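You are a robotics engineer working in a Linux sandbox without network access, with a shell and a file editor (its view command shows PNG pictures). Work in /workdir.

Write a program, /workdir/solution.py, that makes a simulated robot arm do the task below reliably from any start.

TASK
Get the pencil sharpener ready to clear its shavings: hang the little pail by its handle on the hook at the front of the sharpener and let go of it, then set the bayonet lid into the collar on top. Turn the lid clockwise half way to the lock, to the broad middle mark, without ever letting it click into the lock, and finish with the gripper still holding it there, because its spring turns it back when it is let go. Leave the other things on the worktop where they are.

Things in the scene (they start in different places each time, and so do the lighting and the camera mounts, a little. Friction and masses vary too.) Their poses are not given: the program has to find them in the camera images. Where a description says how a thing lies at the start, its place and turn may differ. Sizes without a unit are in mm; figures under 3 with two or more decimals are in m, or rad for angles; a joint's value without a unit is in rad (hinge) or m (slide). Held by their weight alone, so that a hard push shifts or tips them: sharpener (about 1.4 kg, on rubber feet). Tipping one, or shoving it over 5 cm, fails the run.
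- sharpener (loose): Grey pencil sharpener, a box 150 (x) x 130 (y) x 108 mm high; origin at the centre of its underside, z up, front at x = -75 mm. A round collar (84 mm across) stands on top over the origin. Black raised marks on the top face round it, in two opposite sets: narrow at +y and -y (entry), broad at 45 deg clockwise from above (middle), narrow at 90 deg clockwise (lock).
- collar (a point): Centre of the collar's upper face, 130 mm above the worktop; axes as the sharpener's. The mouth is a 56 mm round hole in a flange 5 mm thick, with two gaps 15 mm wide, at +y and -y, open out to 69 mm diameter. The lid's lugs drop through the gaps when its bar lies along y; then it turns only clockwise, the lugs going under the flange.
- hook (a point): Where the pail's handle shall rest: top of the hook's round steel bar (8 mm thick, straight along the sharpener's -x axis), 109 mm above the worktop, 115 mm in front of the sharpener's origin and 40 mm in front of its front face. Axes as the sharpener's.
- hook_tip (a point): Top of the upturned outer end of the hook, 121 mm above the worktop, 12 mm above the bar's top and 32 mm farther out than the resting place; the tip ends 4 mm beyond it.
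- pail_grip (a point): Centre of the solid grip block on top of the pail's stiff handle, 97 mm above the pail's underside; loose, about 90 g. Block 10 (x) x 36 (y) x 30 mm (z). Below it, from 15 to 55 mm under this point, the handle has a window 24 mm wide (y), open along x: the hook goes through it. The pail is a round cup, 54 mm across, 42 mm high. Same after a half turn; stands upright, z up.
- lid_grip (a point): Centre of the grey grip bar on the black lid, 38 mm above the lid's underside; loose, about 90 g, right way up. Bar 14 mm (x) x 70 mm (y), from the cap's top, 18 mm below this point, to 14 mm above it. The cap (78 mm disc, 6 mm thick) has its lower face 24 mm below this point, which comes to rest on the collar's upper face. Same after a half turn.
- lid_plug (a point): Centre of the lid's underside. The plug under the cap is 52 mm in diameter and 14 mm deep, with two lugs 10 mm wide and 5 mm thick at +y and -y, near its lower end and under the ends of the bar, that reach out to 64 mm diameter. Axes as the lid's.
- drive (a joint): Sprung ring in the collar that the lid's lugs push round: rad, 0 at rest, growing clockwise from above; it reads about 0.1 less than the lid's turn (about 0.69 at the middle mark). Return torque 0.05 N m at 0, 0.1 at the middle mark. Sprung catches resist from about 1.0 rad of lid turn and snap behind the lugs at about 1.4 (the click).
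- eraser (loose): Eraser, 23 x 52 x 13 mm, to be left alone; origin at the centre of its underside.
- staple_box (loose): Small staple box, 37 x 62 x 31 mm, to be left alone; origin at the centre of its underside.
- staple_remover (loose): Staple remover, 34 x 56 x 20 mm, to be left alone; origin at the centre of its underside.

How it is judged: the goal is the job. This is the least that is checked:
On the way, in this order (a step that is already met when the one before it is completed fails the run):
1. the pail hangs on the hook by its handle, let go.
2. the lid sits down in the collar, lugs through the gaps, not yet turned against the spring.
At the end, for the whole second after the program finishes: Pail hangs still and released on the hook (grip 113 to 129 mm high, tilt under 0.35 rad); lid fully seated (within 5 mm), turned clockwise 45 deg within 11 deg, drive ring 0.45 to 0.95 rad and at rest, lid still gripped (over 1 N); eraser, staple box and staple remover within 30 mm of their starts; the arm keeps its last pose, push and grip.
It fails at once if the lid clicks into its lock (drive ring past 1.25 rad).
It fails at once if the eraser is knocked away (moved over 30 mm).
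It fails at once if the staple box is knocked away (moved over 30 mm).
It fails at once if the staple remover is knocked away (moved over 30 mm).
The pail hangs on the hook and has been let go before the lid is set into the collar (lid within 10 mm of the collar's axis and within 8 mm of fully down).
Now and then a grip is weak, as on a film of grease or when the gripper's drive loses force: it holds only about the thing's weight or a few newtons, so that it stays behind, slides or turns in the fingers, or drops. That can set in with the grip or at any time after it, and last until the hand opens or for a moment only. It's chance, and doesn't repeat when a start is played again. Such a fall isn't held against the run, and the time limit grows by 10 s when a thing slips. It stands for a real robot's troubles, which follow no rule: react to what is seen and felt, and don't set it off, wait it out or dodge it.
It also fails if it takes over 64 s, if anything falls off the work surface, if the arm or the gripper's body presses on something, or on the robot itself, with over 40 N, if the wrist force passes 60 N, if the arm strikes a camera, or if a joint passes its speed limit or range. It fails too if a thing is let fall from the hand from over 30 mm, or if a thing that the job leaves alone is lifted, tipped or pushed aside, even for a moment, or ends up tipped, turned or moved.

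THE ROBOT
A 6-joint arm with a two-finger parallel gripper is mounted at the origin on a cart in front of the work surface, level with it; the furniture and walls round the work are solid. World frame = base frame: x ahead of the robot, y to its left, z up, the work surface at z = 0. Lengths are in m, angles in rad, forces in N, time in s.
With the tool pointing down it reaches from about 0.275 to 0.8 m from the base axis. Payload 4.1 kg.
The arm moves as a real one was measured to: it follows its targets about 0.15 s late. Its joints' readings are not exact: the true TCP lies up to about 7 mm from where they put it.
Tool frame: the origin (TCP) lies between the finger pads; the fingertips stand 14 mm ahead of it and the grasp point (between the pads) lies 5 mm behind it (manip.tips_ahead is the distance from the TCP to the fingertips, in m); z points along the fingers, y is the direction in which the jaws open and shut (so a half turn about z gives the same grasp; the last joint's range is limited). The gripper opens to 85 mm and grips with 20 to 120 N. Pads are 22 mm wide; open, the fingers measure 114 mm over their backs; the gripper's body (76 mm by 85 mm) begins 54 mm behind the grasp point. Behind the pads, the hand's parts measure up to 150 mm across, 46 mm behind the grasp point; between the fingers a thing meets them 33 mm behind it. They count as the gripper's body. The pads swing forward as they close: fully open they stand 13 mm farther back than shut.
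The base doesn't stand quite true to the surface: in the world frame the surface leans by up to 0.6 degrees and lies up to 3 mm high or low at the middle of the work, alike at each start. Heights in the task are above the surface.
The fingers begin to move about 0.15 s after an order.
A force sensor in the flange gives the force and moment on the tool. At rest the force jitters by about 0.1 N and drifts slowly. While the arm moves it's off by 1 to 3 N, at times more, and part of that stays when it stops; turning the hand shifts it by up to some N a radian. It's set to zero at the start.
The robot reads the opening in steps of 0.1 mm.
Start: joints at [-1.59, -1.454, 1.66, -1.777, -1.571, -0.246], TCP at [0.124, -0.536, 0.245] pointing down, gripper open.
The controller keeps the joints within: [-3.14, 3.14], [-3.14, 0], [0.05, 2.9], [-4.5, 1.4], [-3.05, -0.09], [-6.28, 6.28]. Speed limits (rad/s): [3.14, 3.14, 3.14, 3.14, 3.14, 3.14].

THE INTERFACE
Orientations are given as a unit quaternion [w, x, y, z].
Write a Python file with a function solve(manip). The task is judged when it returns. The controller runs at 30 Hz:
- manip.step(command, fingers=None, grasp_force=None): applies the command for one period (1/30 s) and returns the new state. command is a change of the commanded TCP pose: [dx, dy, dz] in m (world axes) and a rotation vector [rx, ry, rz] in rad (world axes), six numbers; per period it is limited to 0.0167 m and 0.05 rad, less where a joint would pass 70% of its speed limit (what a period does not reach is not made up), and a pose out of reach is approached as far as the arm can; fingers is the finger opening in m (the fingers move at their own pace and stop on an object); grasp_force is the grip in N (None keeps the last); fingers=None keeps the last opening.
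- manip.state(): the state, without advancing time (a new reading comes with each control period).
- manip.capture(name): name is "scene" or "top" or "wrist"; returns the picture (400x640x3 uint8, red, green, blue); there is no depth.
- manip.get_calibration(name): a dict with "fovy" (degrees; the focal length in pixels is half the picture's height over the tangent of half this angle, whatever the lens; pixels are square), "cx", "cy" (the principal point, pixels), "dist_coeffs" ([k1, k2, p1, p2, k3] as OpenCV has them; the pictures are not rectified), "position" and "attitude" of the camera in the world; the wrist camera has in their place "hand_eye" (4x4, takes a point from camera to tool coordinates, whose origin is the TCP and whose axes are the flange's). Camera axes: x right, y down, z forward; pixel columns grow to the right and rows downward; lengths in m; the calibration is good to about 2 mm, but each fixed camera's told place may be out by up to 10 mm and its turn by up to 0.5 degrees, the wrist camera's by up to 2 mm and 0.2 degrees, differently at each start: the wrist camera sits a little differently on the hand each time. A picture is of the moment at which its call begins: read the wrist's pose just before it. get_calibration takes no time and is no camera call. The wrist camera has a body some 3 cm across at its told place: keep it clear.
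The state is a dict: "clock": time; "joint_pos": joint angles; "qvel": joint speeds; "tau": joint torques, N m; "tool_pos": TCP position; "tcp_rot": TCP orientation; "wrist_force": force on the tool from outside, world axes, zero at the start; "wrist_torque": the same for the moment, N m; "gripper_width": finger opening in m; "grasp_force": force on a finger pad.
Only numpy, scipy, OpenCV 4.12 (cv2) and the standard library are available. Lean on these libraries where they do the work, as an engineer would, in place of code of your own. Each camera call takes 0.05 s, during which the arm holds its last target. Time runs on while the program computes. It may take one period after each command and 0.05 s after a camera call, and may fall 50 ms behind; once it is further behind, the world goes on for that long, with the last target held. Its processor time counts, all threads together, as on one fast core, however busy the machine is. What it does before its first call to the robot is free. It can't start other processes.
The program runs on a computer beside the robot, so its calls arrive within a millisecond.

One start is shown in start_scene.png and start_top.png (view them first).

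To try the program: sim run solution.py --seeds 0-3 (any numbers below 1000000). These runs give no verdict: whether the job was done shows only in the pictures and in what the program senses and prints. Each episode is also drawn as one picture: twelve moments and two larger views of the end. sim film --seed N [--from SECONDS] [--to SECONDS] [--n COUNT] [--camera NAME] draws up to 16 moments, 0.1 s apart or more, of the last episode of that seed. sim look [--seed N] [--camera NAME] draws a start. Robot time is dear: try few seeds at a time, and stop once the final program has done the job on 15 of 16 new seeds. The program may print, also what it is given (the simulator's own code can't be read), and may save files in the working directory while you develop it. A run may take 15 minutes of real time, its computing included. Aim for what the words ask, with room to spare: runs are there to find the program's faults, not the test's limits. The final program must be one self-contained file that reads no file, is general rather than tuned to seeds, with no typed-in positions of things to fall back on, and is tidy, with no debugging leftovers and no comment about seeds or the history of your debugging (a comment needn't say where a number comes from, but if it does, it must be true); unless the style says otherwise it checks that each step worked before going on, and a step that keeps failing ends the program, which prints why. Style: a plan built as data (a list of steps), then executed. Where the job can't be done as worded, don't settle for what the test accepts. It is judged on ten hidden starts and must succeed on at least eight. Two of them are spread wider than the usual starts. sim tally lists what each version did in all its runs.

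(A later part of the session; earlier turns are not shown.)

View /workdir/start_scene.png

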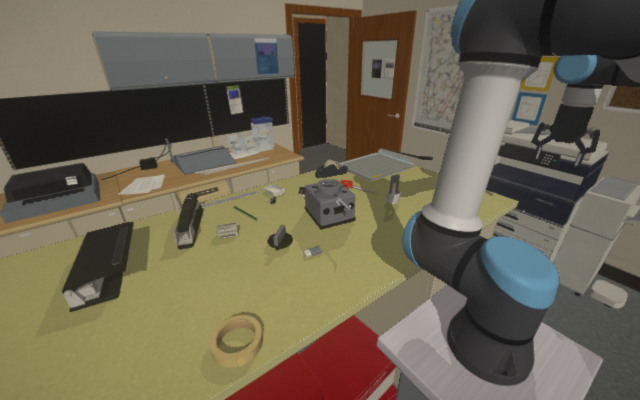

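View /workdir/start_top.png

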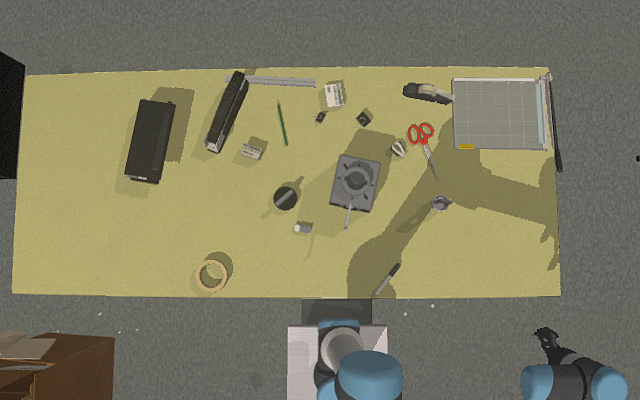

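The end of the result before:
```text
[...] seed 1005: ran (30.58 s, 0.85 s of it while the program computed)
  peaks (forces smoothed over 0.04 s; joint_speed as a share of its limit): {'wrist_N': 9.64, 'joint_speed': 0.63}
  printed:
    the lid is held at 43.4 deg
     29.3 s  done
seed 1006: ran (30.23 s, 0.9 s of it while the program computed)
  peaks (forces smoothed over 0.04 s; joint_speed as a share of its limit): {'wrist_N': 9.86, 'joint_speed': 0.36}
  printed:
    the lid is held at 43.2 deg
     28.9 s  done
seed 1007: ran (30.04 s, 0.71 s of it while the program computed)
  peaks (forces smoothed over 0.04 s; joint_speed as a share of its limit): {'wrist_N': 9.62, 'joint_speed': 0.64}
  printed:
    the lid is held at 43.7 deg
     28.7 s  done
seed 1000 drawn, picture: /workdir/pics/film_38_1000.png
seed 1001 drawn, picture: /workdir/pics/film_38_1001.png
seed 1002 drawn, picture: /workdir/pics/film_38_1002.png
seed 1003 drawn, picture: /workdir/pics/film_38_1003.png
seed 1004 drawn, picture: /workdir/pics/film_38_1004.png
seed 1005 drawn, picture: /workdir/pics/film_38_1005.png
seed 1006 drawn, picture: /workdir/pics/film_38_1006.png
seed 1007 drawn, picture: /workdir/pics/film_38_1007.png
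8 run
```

```bash
cd /workdir; sim run solution.py --seeds 1008-1015 | grep -v drawn; python3 - <<'E'
import cv2,glob,numpy as np
F=[sorted(glob.glob(f'pics/film_*_{s}.png'))[-1] for s in range(1000,1016)]
I=[cv2.imread(f) for f in F]
W=[cv2.resize(i[675:,:600],(480,360)) for i in I]
for w,s in zip(W,range(1000,1016)): cv2.putText(w,str(s),(400,350),0,.7,(255,0,255),2)
cv2.imwrite('m.png',np.vstack([np.hstack(W[k:k+4]) for k in range(0,16,4)]))
import subprocess
T=[]
for s,i in zip(range(1000,1016),I):
    p=subprocess.run(['sim','look','--seed',str(s),'--camera','top'],capture_output=True,text=True).stdout.split()[-1]
    a=cv2.imread(p);b=i[675:,600:]
    a=cv2.resize(a,(720,450),interpolation=cv2.INTER_AREA)[:,60:660]
    g=lambda x:cv2.cvtColor(x,cv2.COLOR_BGR2GRAY)
    T.append(cv2.resize(np.dstack([g(a),g(a),g(b)])[70:340,150:510],(480,360)))
cv2.imwrite('m2.png',np.vstack([np.hstack(T[k:k+4]) for k in range(0,16,4)]))
E
```

View /workdir/m.png

View /workdir/m2.png

```text
seed 1008: ran (29.8 s, 0.63 s of it while the program computed)
  peaks (forces smoothed over 0.04 s; joint_speed as a share of its limit): {'wrist_N': 11.76, 'joint_speed': 0.67}
  printed:
    the lid is held at 43.4 deg
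     28.5 s  done
seed 1009: ran (30.55 s, 0.25 s of it while the program computed)
  peaks (forces smoothed over 0.04 s; joint_speed as a share of its limit): {'wrist_N': 9.3, 'joint_speed': 0.51}
  printed:
    the lid is held at 43.5 deg
     29.2 s  done
seed 1010: ran (30.77 s, 0.87 s of it while the program computed)
  peaks (forces smoothed over 0.04 s; joint_speed as a share of its limit): {'wrist_N': 7.62, 'joint_speed': 0.64}
  printed:
    the lid is held at 43.1 deg
     29.5 s  done
seed 1011: ran (30.78 s, 0.52 s of it while the program computed)
  peaks (forces smoothed over 0.04 s; joint_speed as a share of its limit): {'wrist_N': 11.73, 'joint_speed': 0.58}
  printed:
    the lid is held at 43.3 deg
     29.5 s  done
seed 1012: ran (29.03 s, 0.7 s of it while the program computed)
  peaks (forces smoothed over 0.04 s; joint_speed as a share of its limit): {'wrist_N': 10.23, 'joint_speed': 0.3}
  printed:
    the lid is held at 43.3 deg
     27.7 s  done
seed 1013: ran (37.45 s, 1.13 s of it while the program computed)
  peaks (forces smoothed over 0.04 s; joint_speed as a share of its limit): {'wrist_N': 8.14, 'joint_speed': 0.6}
  printed:
     19.3 s  lift the lid: the grip is weak (7.6 N at 13.8 mm)
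     19.4 s  recover: the hand has come empty
    the lid is held at 43.4 deg
     36.1 s  done
seed 1014: ran (45.37 s, 1.18 s of it while the program computed)
  peaks (forces smoothed over 0.04 s; joint_speed as a share of its limit): {'wrist_N': 10.99, 'joint_speed': 0.47}
  printed:
     20.5 s  lift the lid: the grip is weak (11.8 N at 13.8 mm)
     27.9 s  lift the lid: the grip is weak (7.0 N at 13.8 mm)
     28.1 s  recover: the hand has come empty
    the lid is held at 43.6 deg
     44.1 s  done
seed 1015: ran (41.07 s, 0.83 s of it while the program computed)
  peaks (forces smoothed over 0.04 s; joint_speed as a share of its limit): {'wrist_N': 9.37, 'joint_speed': 0.39}
  printed:
      9.3 s  carry the pail to the hook: the pail slid 7 mm and turned 0.03 rad in the fingers
    the lid is held at 43.7 deg
     39.8 s  done
8 run
```

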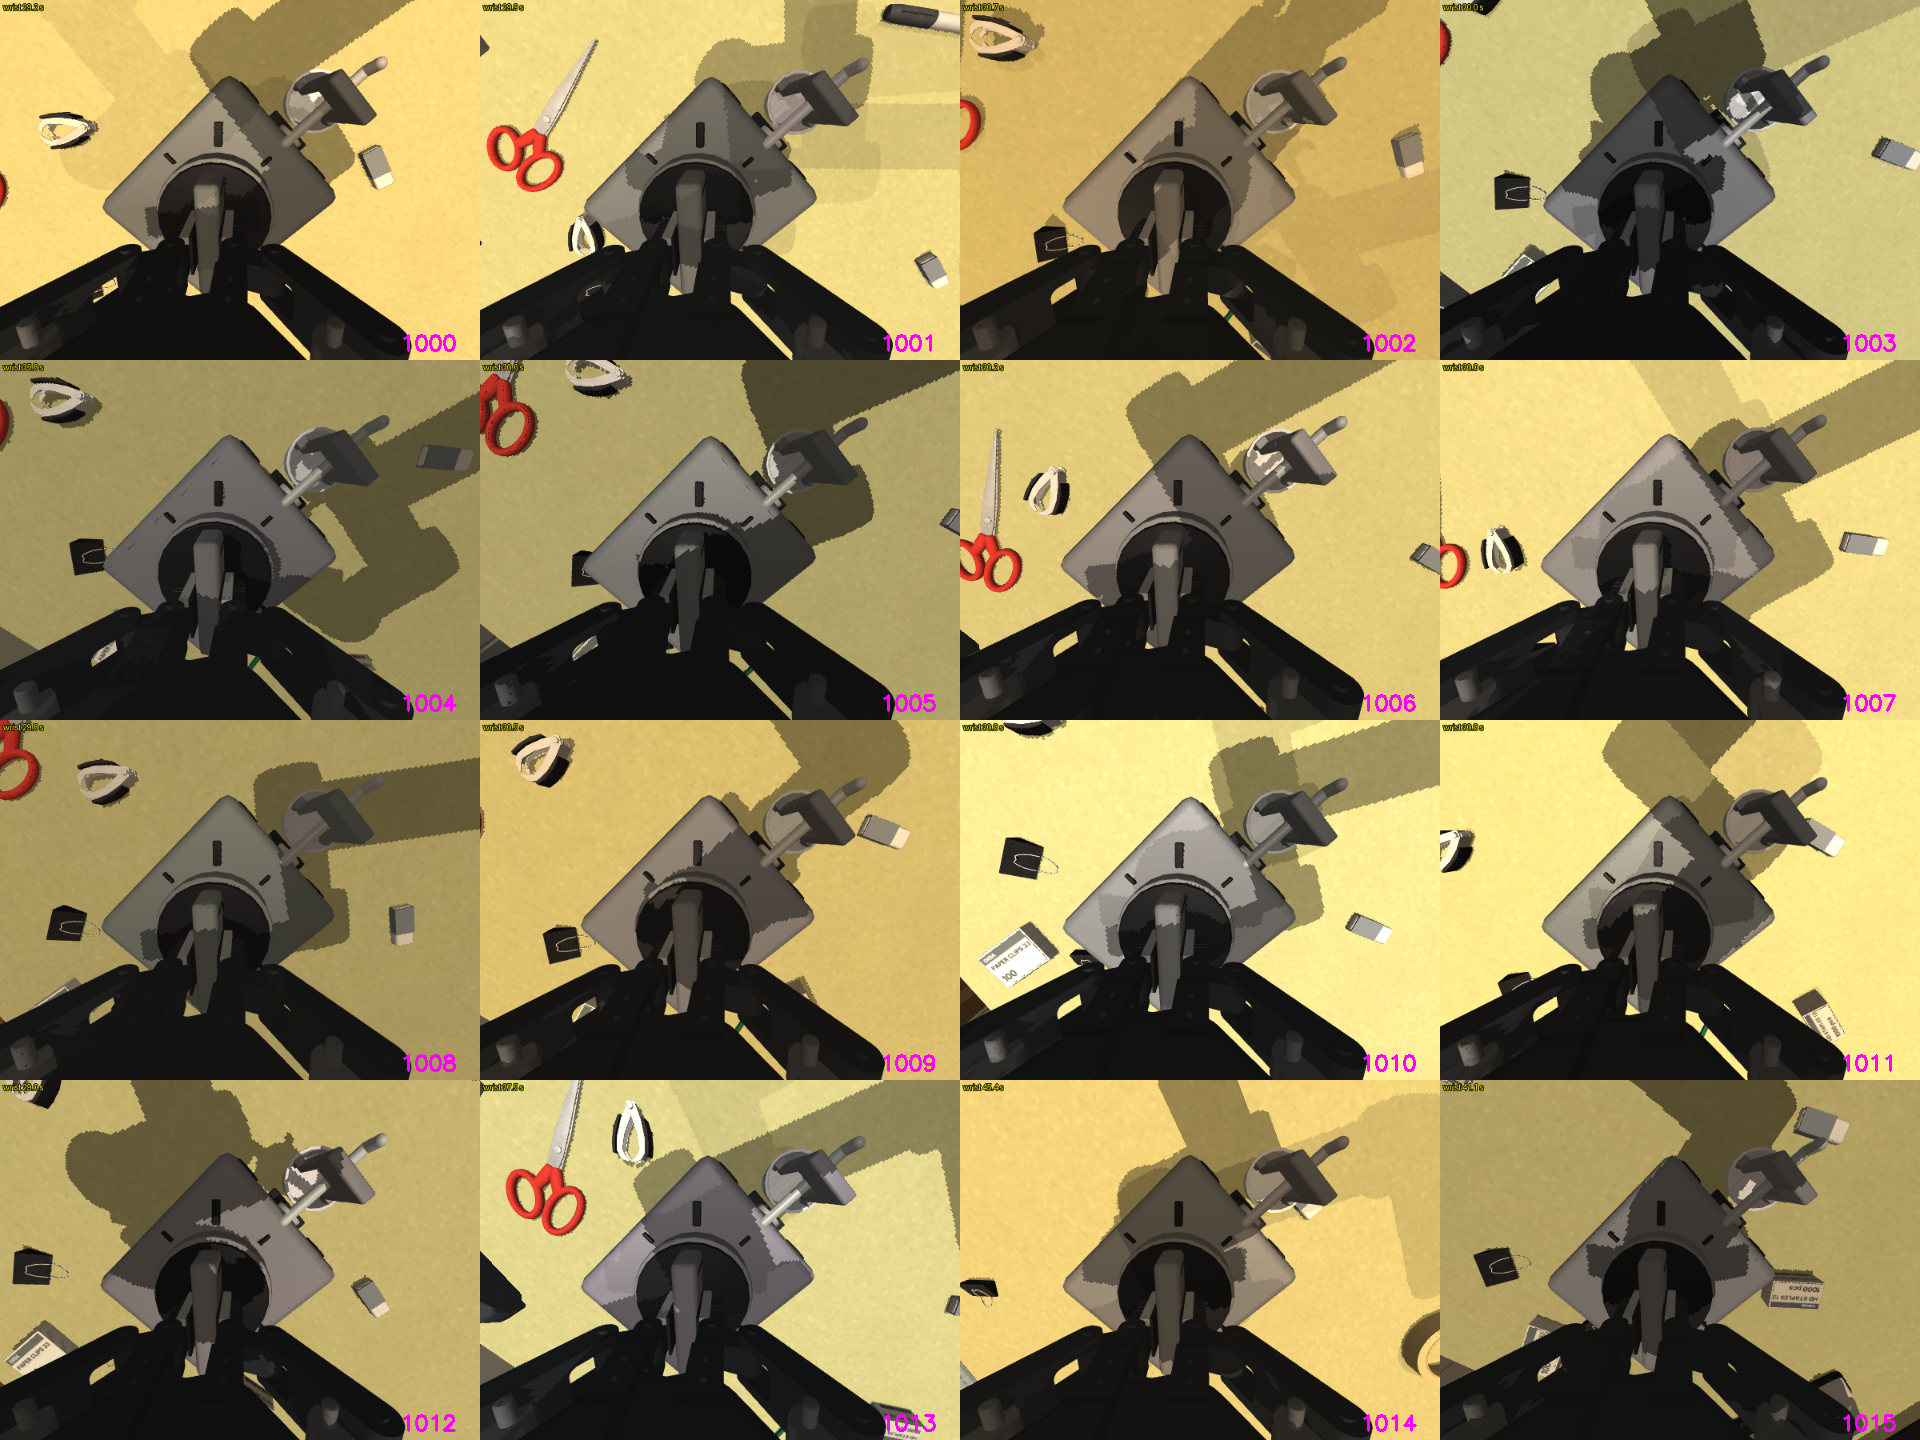

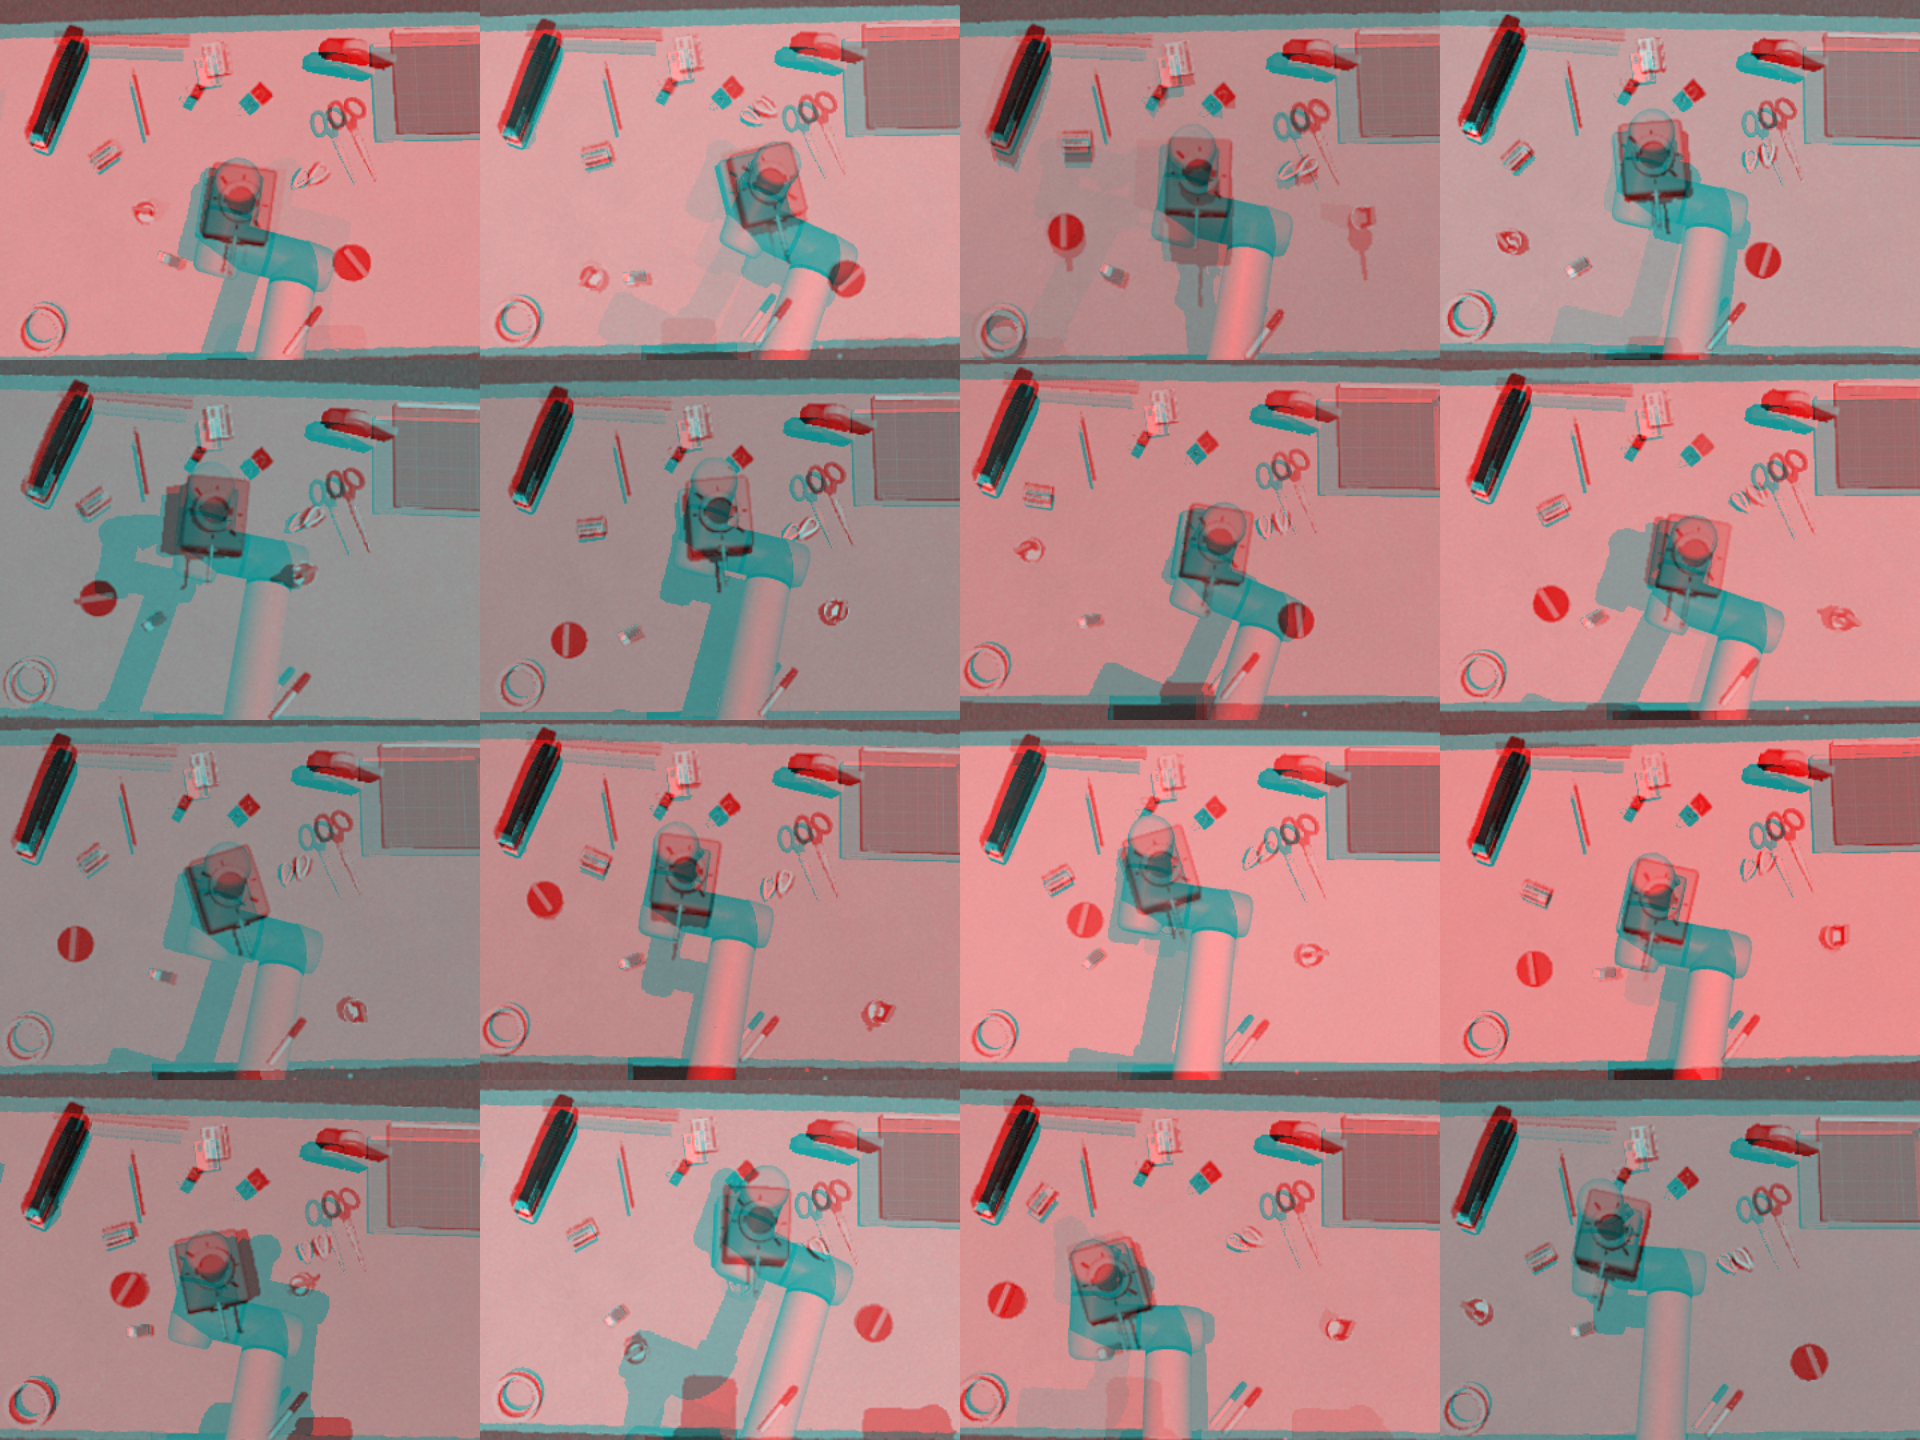

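```bash
cd /workdir; python3 - <<'E'
import cv2,glob,numpy as np
L=sorted(glob.glob('pics/look_*.png'),key=lambda f:int(f[10:-4]))[-16:];T=[]
for s,p in zip(range(1000,1016),L):
    g=lambda x:cv2.cvtColor(x,cv2.COLOR_BGR2GRAY)
    a=g(cv2.imread(p));b=g(cv2.imread(sorted(glob.glob(f'pics/film_*_{s}.png'))[-1])[675:,600:])
    S=cv2.SIFT_create(contrastThreshold=.02);ka,da=S.detectAndCompute(a,None);kb,db=S.detectAndCompute(b,None)
    m=[x for x,y in cv2.BFMatcher().knnMatch(db,da,2) if x.distance<.75*y.distance]
    H,_=cv2.findHomography(np.float32([kb[x.queryIdx].pt for x in m]),np.float32([ka[x.trainIdx].pt for x in m]),cv2.RANSAC,2)
    b=cv2.warpPerspective(b,H,(640,400));c=(slice(90,285),slice(200,460));b=np.clip(b*(np.median(a[c])/np.median(b[c])),0,255).astype(np.uint8)
    T.append(cv2.resize(np.dstack([a,a,b])[c],(480,360),interpolation=cv2.INTER_CUBIC))
cv2.imwrite('m2.png',np.vstack([np.hstack(T[k:k+4]) for k in range(0,16,4)]))
E
sim tally solution.py; sim tally | tail -25; grep -n -i -E "seed|debug|open\(" solution.py; wc -l solution.py
```

View /workdir/m2.png

```text
versions 1-2: 2 runs
version 3, dev.py: 2 runs, on seeds 0-1; peak wrist force 10 N, highest fall 0 mm, largest shift of a thing to be left alone 0 mm
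version 4, dev.py: 3 runs, on seeds 1-3; peak wrist force 11 N, highest fall 0 mm, largest shift of a thing to be left alone 0 mm
version 5, dev.py: 1 runs, on seeds 3; peak wrist force 9 N, highest fall 0 mm, largest shift of a thing to be left alone 0 mm
version 6, dev.py: 6 runs, on seeds 4-9; peak wrist force 24 N, highest fall 0 mm, largest shift of a thing to be left alone 0 mm
version 7, dev.py: 7 runs, on seeds 6,9,112,117,119-120,123; peak wrist force 11 N, highest fall 0 mm, largest shift of a thing to be left alone 0 mm
version 8, dev_9.py: 1 runs, on seeds 9; peak wrist force 14 N, highest fall 0 mm, largest shift of a thing to be left alone 0 mm
version 9, dev_112.py: 1 runs, on seeds 112; peak wrist force 21 N, highest fall 23 mm, largest shift of a thing to be left alone 0 mm
version 10, dev_10.py: 1 runs, on seeds 10; peak wrist force 10 N, highest fall 44 mm, largest shift of a thing to be left alone 0 mm
version 11, dev_11.py: 1 runs, on seeds 11; peak wrist force 5 N, highest fall 113 mm, largest shift of a thing to be left alone 0 mm
version 12, dev.py: 4 runs, on seeds 12-15; peak wrist force 14 N, highest fall 0 mm, largest shift of a thing to be left alone 0 mm
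version 13, dev_5.py: 1 runs, on seeds 5; peak wrist force 11 N, highest fall 13 mm, largest shift of a thing to be left alone 0 mm
version 14, solution.py as it stands: 16 runs, on seeds 1000-1015; peak wrist force 12 N, highest fall 0 mm, largest shift of a thing to be left alone 0 mm
versions 1-2: 2 runs
version 3, dev.py: 2 runs, on seeds 0-1; peak wrist force 10 N, highest fall 0 mm, largest shift of a thing to be left alone 0 mm
version 4, dev.py: 3 runs, on seeds 1-3; peak wrist force 11 N, highest fall 0 mm, largest shift of a thing to be left alone 0 mm
version 5, dev.py: 1 runs, on seeds 3; peak wrist force 9 N, highest fall 0 mm, largest shift of a thing to be left alone 0 mm
version 6, dev.py: 6 runs, on seeds 4-9; peak wrist force 24 N, highest fall 0 mm, largest shift of a thing to be left alone 0 mm
version 7, dev.py: 7 runs, on seeds 6,9,112,117,119-120,123; peak wrist force 11 N, highest fall 0 mm, largest shift of a thing to be left alone 0 mm
version 8, dev_9.py: 1 runs, on seeds 9; peak wrist force 14 N, highest fall 0 mm, largest shift of a thing to be left alone 0 mm
version 9, dev_112.py: 1 runs, on seeds 112; peak wrist force 21 N, highest fall 23 mm, largest shift of a thing to be left alone 0 mm
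version 10, dev_10.py: 1 runs, on seeds 10; peak wrist force 10 N, highest fall 44 mm, largest shift of a thing to be left alone 0 mm
version 11, dev_11.py: 1 runs, on seeds 11; peak wrist force 5 N, highest fall 113 mm, largest shift of a thing to be left alone 0 mm
version 12, dev.py: 4 runs, on seeds 12-15; peak wrist force 14 N, highest fall 0 mm, largest shift of a thing to be left alone 0 mm
version 13, dev_5.py: 1 runs, on seeds 5; peak wrist force 11 N, highest fall 13 mm, largest shift of a thing to be left alone 0 mm
version 14, solution.py as it stands: 16 runs, on seeds 1000-1015; peak wrist force 12 N, highest fall 0 mm, largest shift of a thing to be left alone 0 mm
884 solution.py
```

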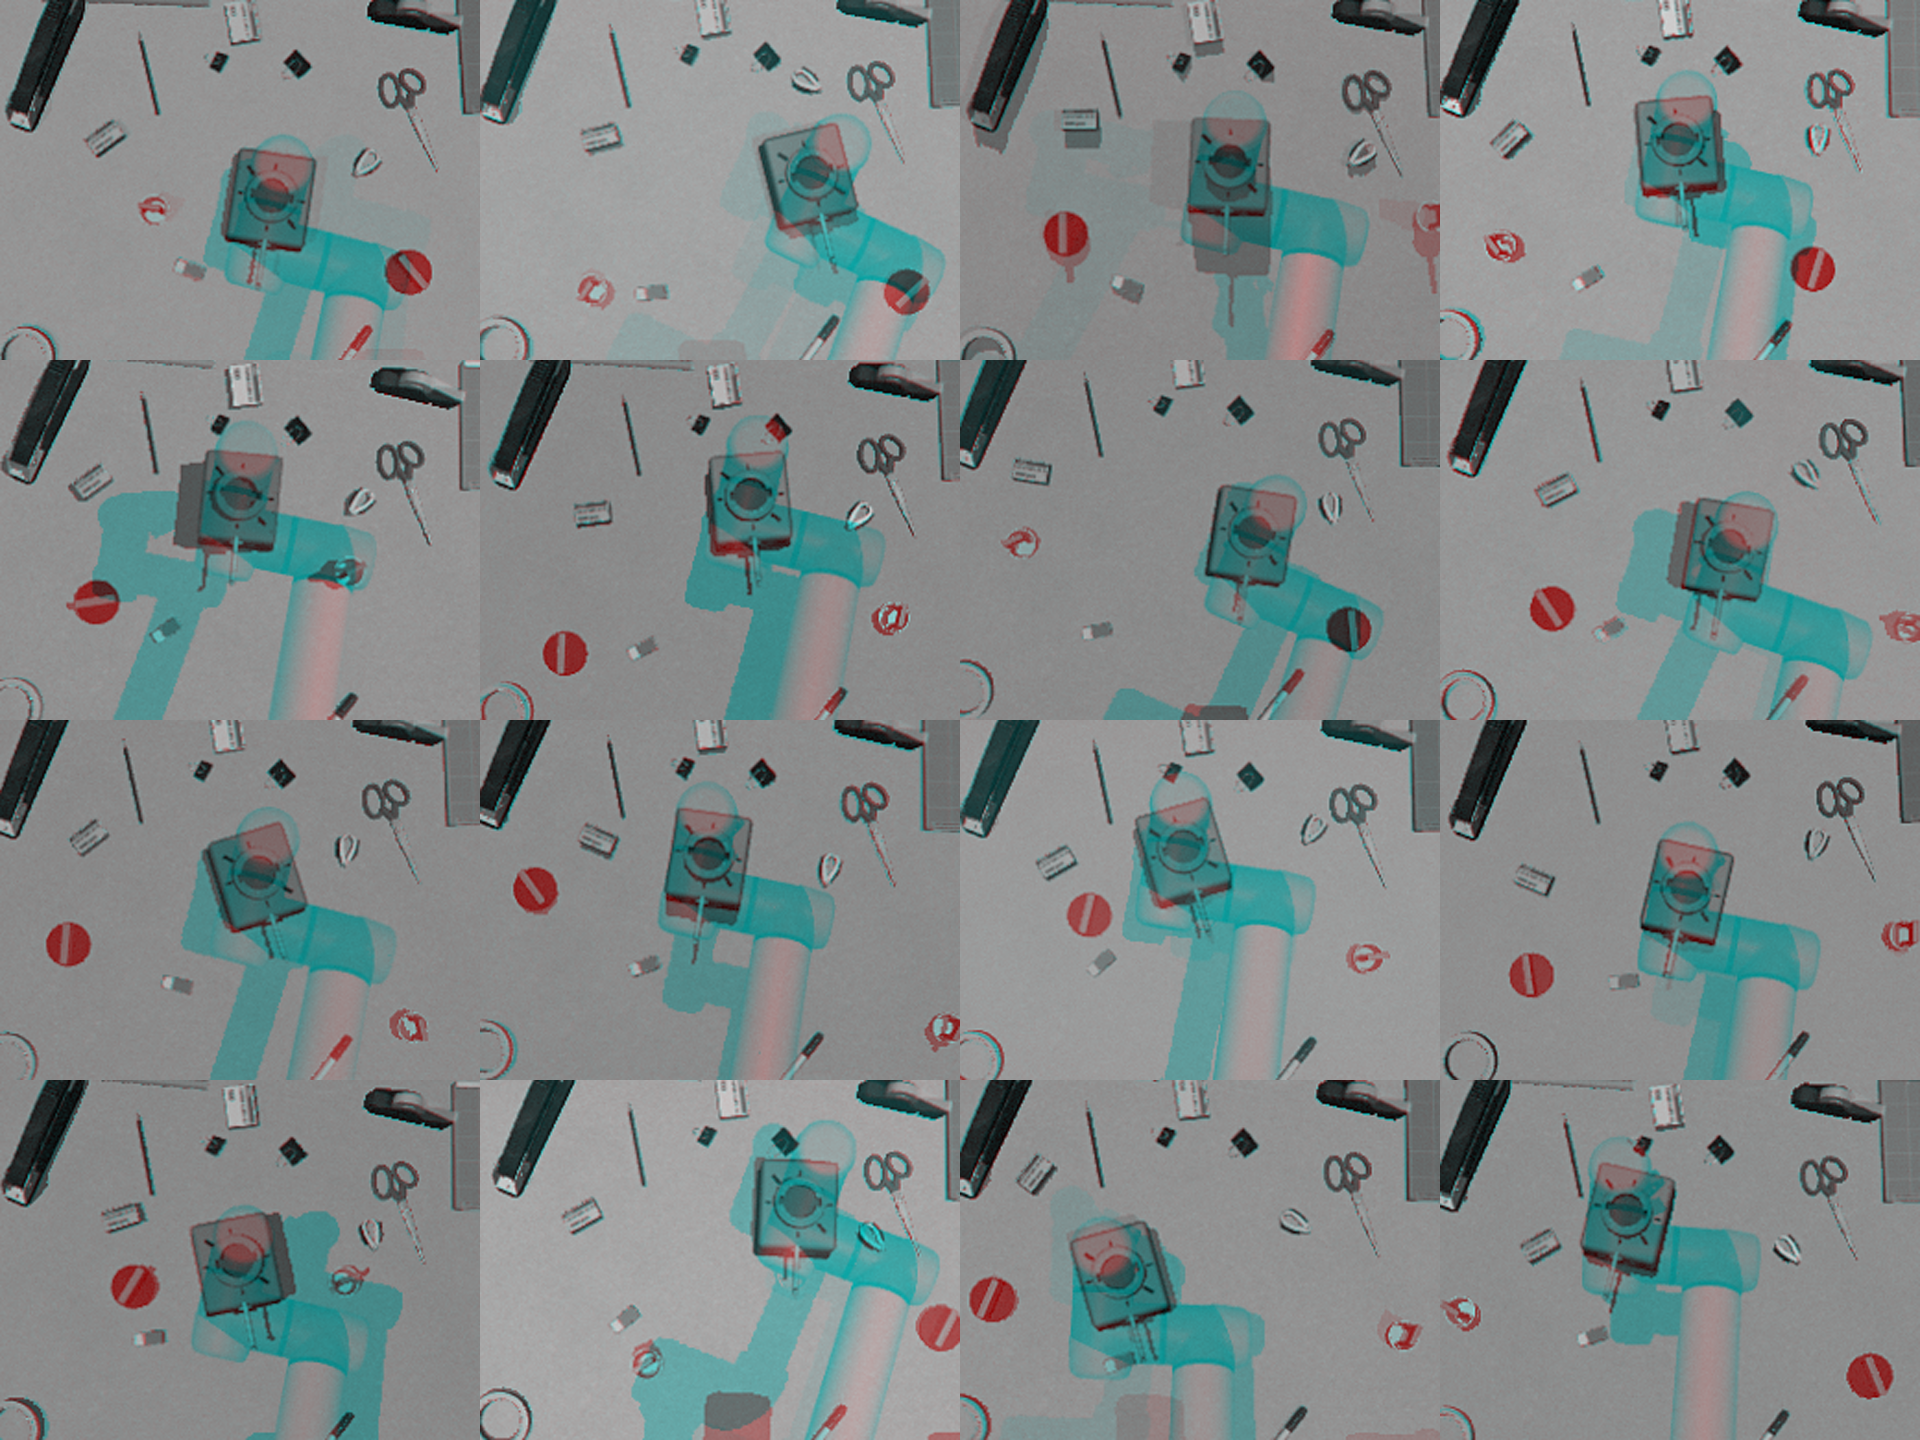

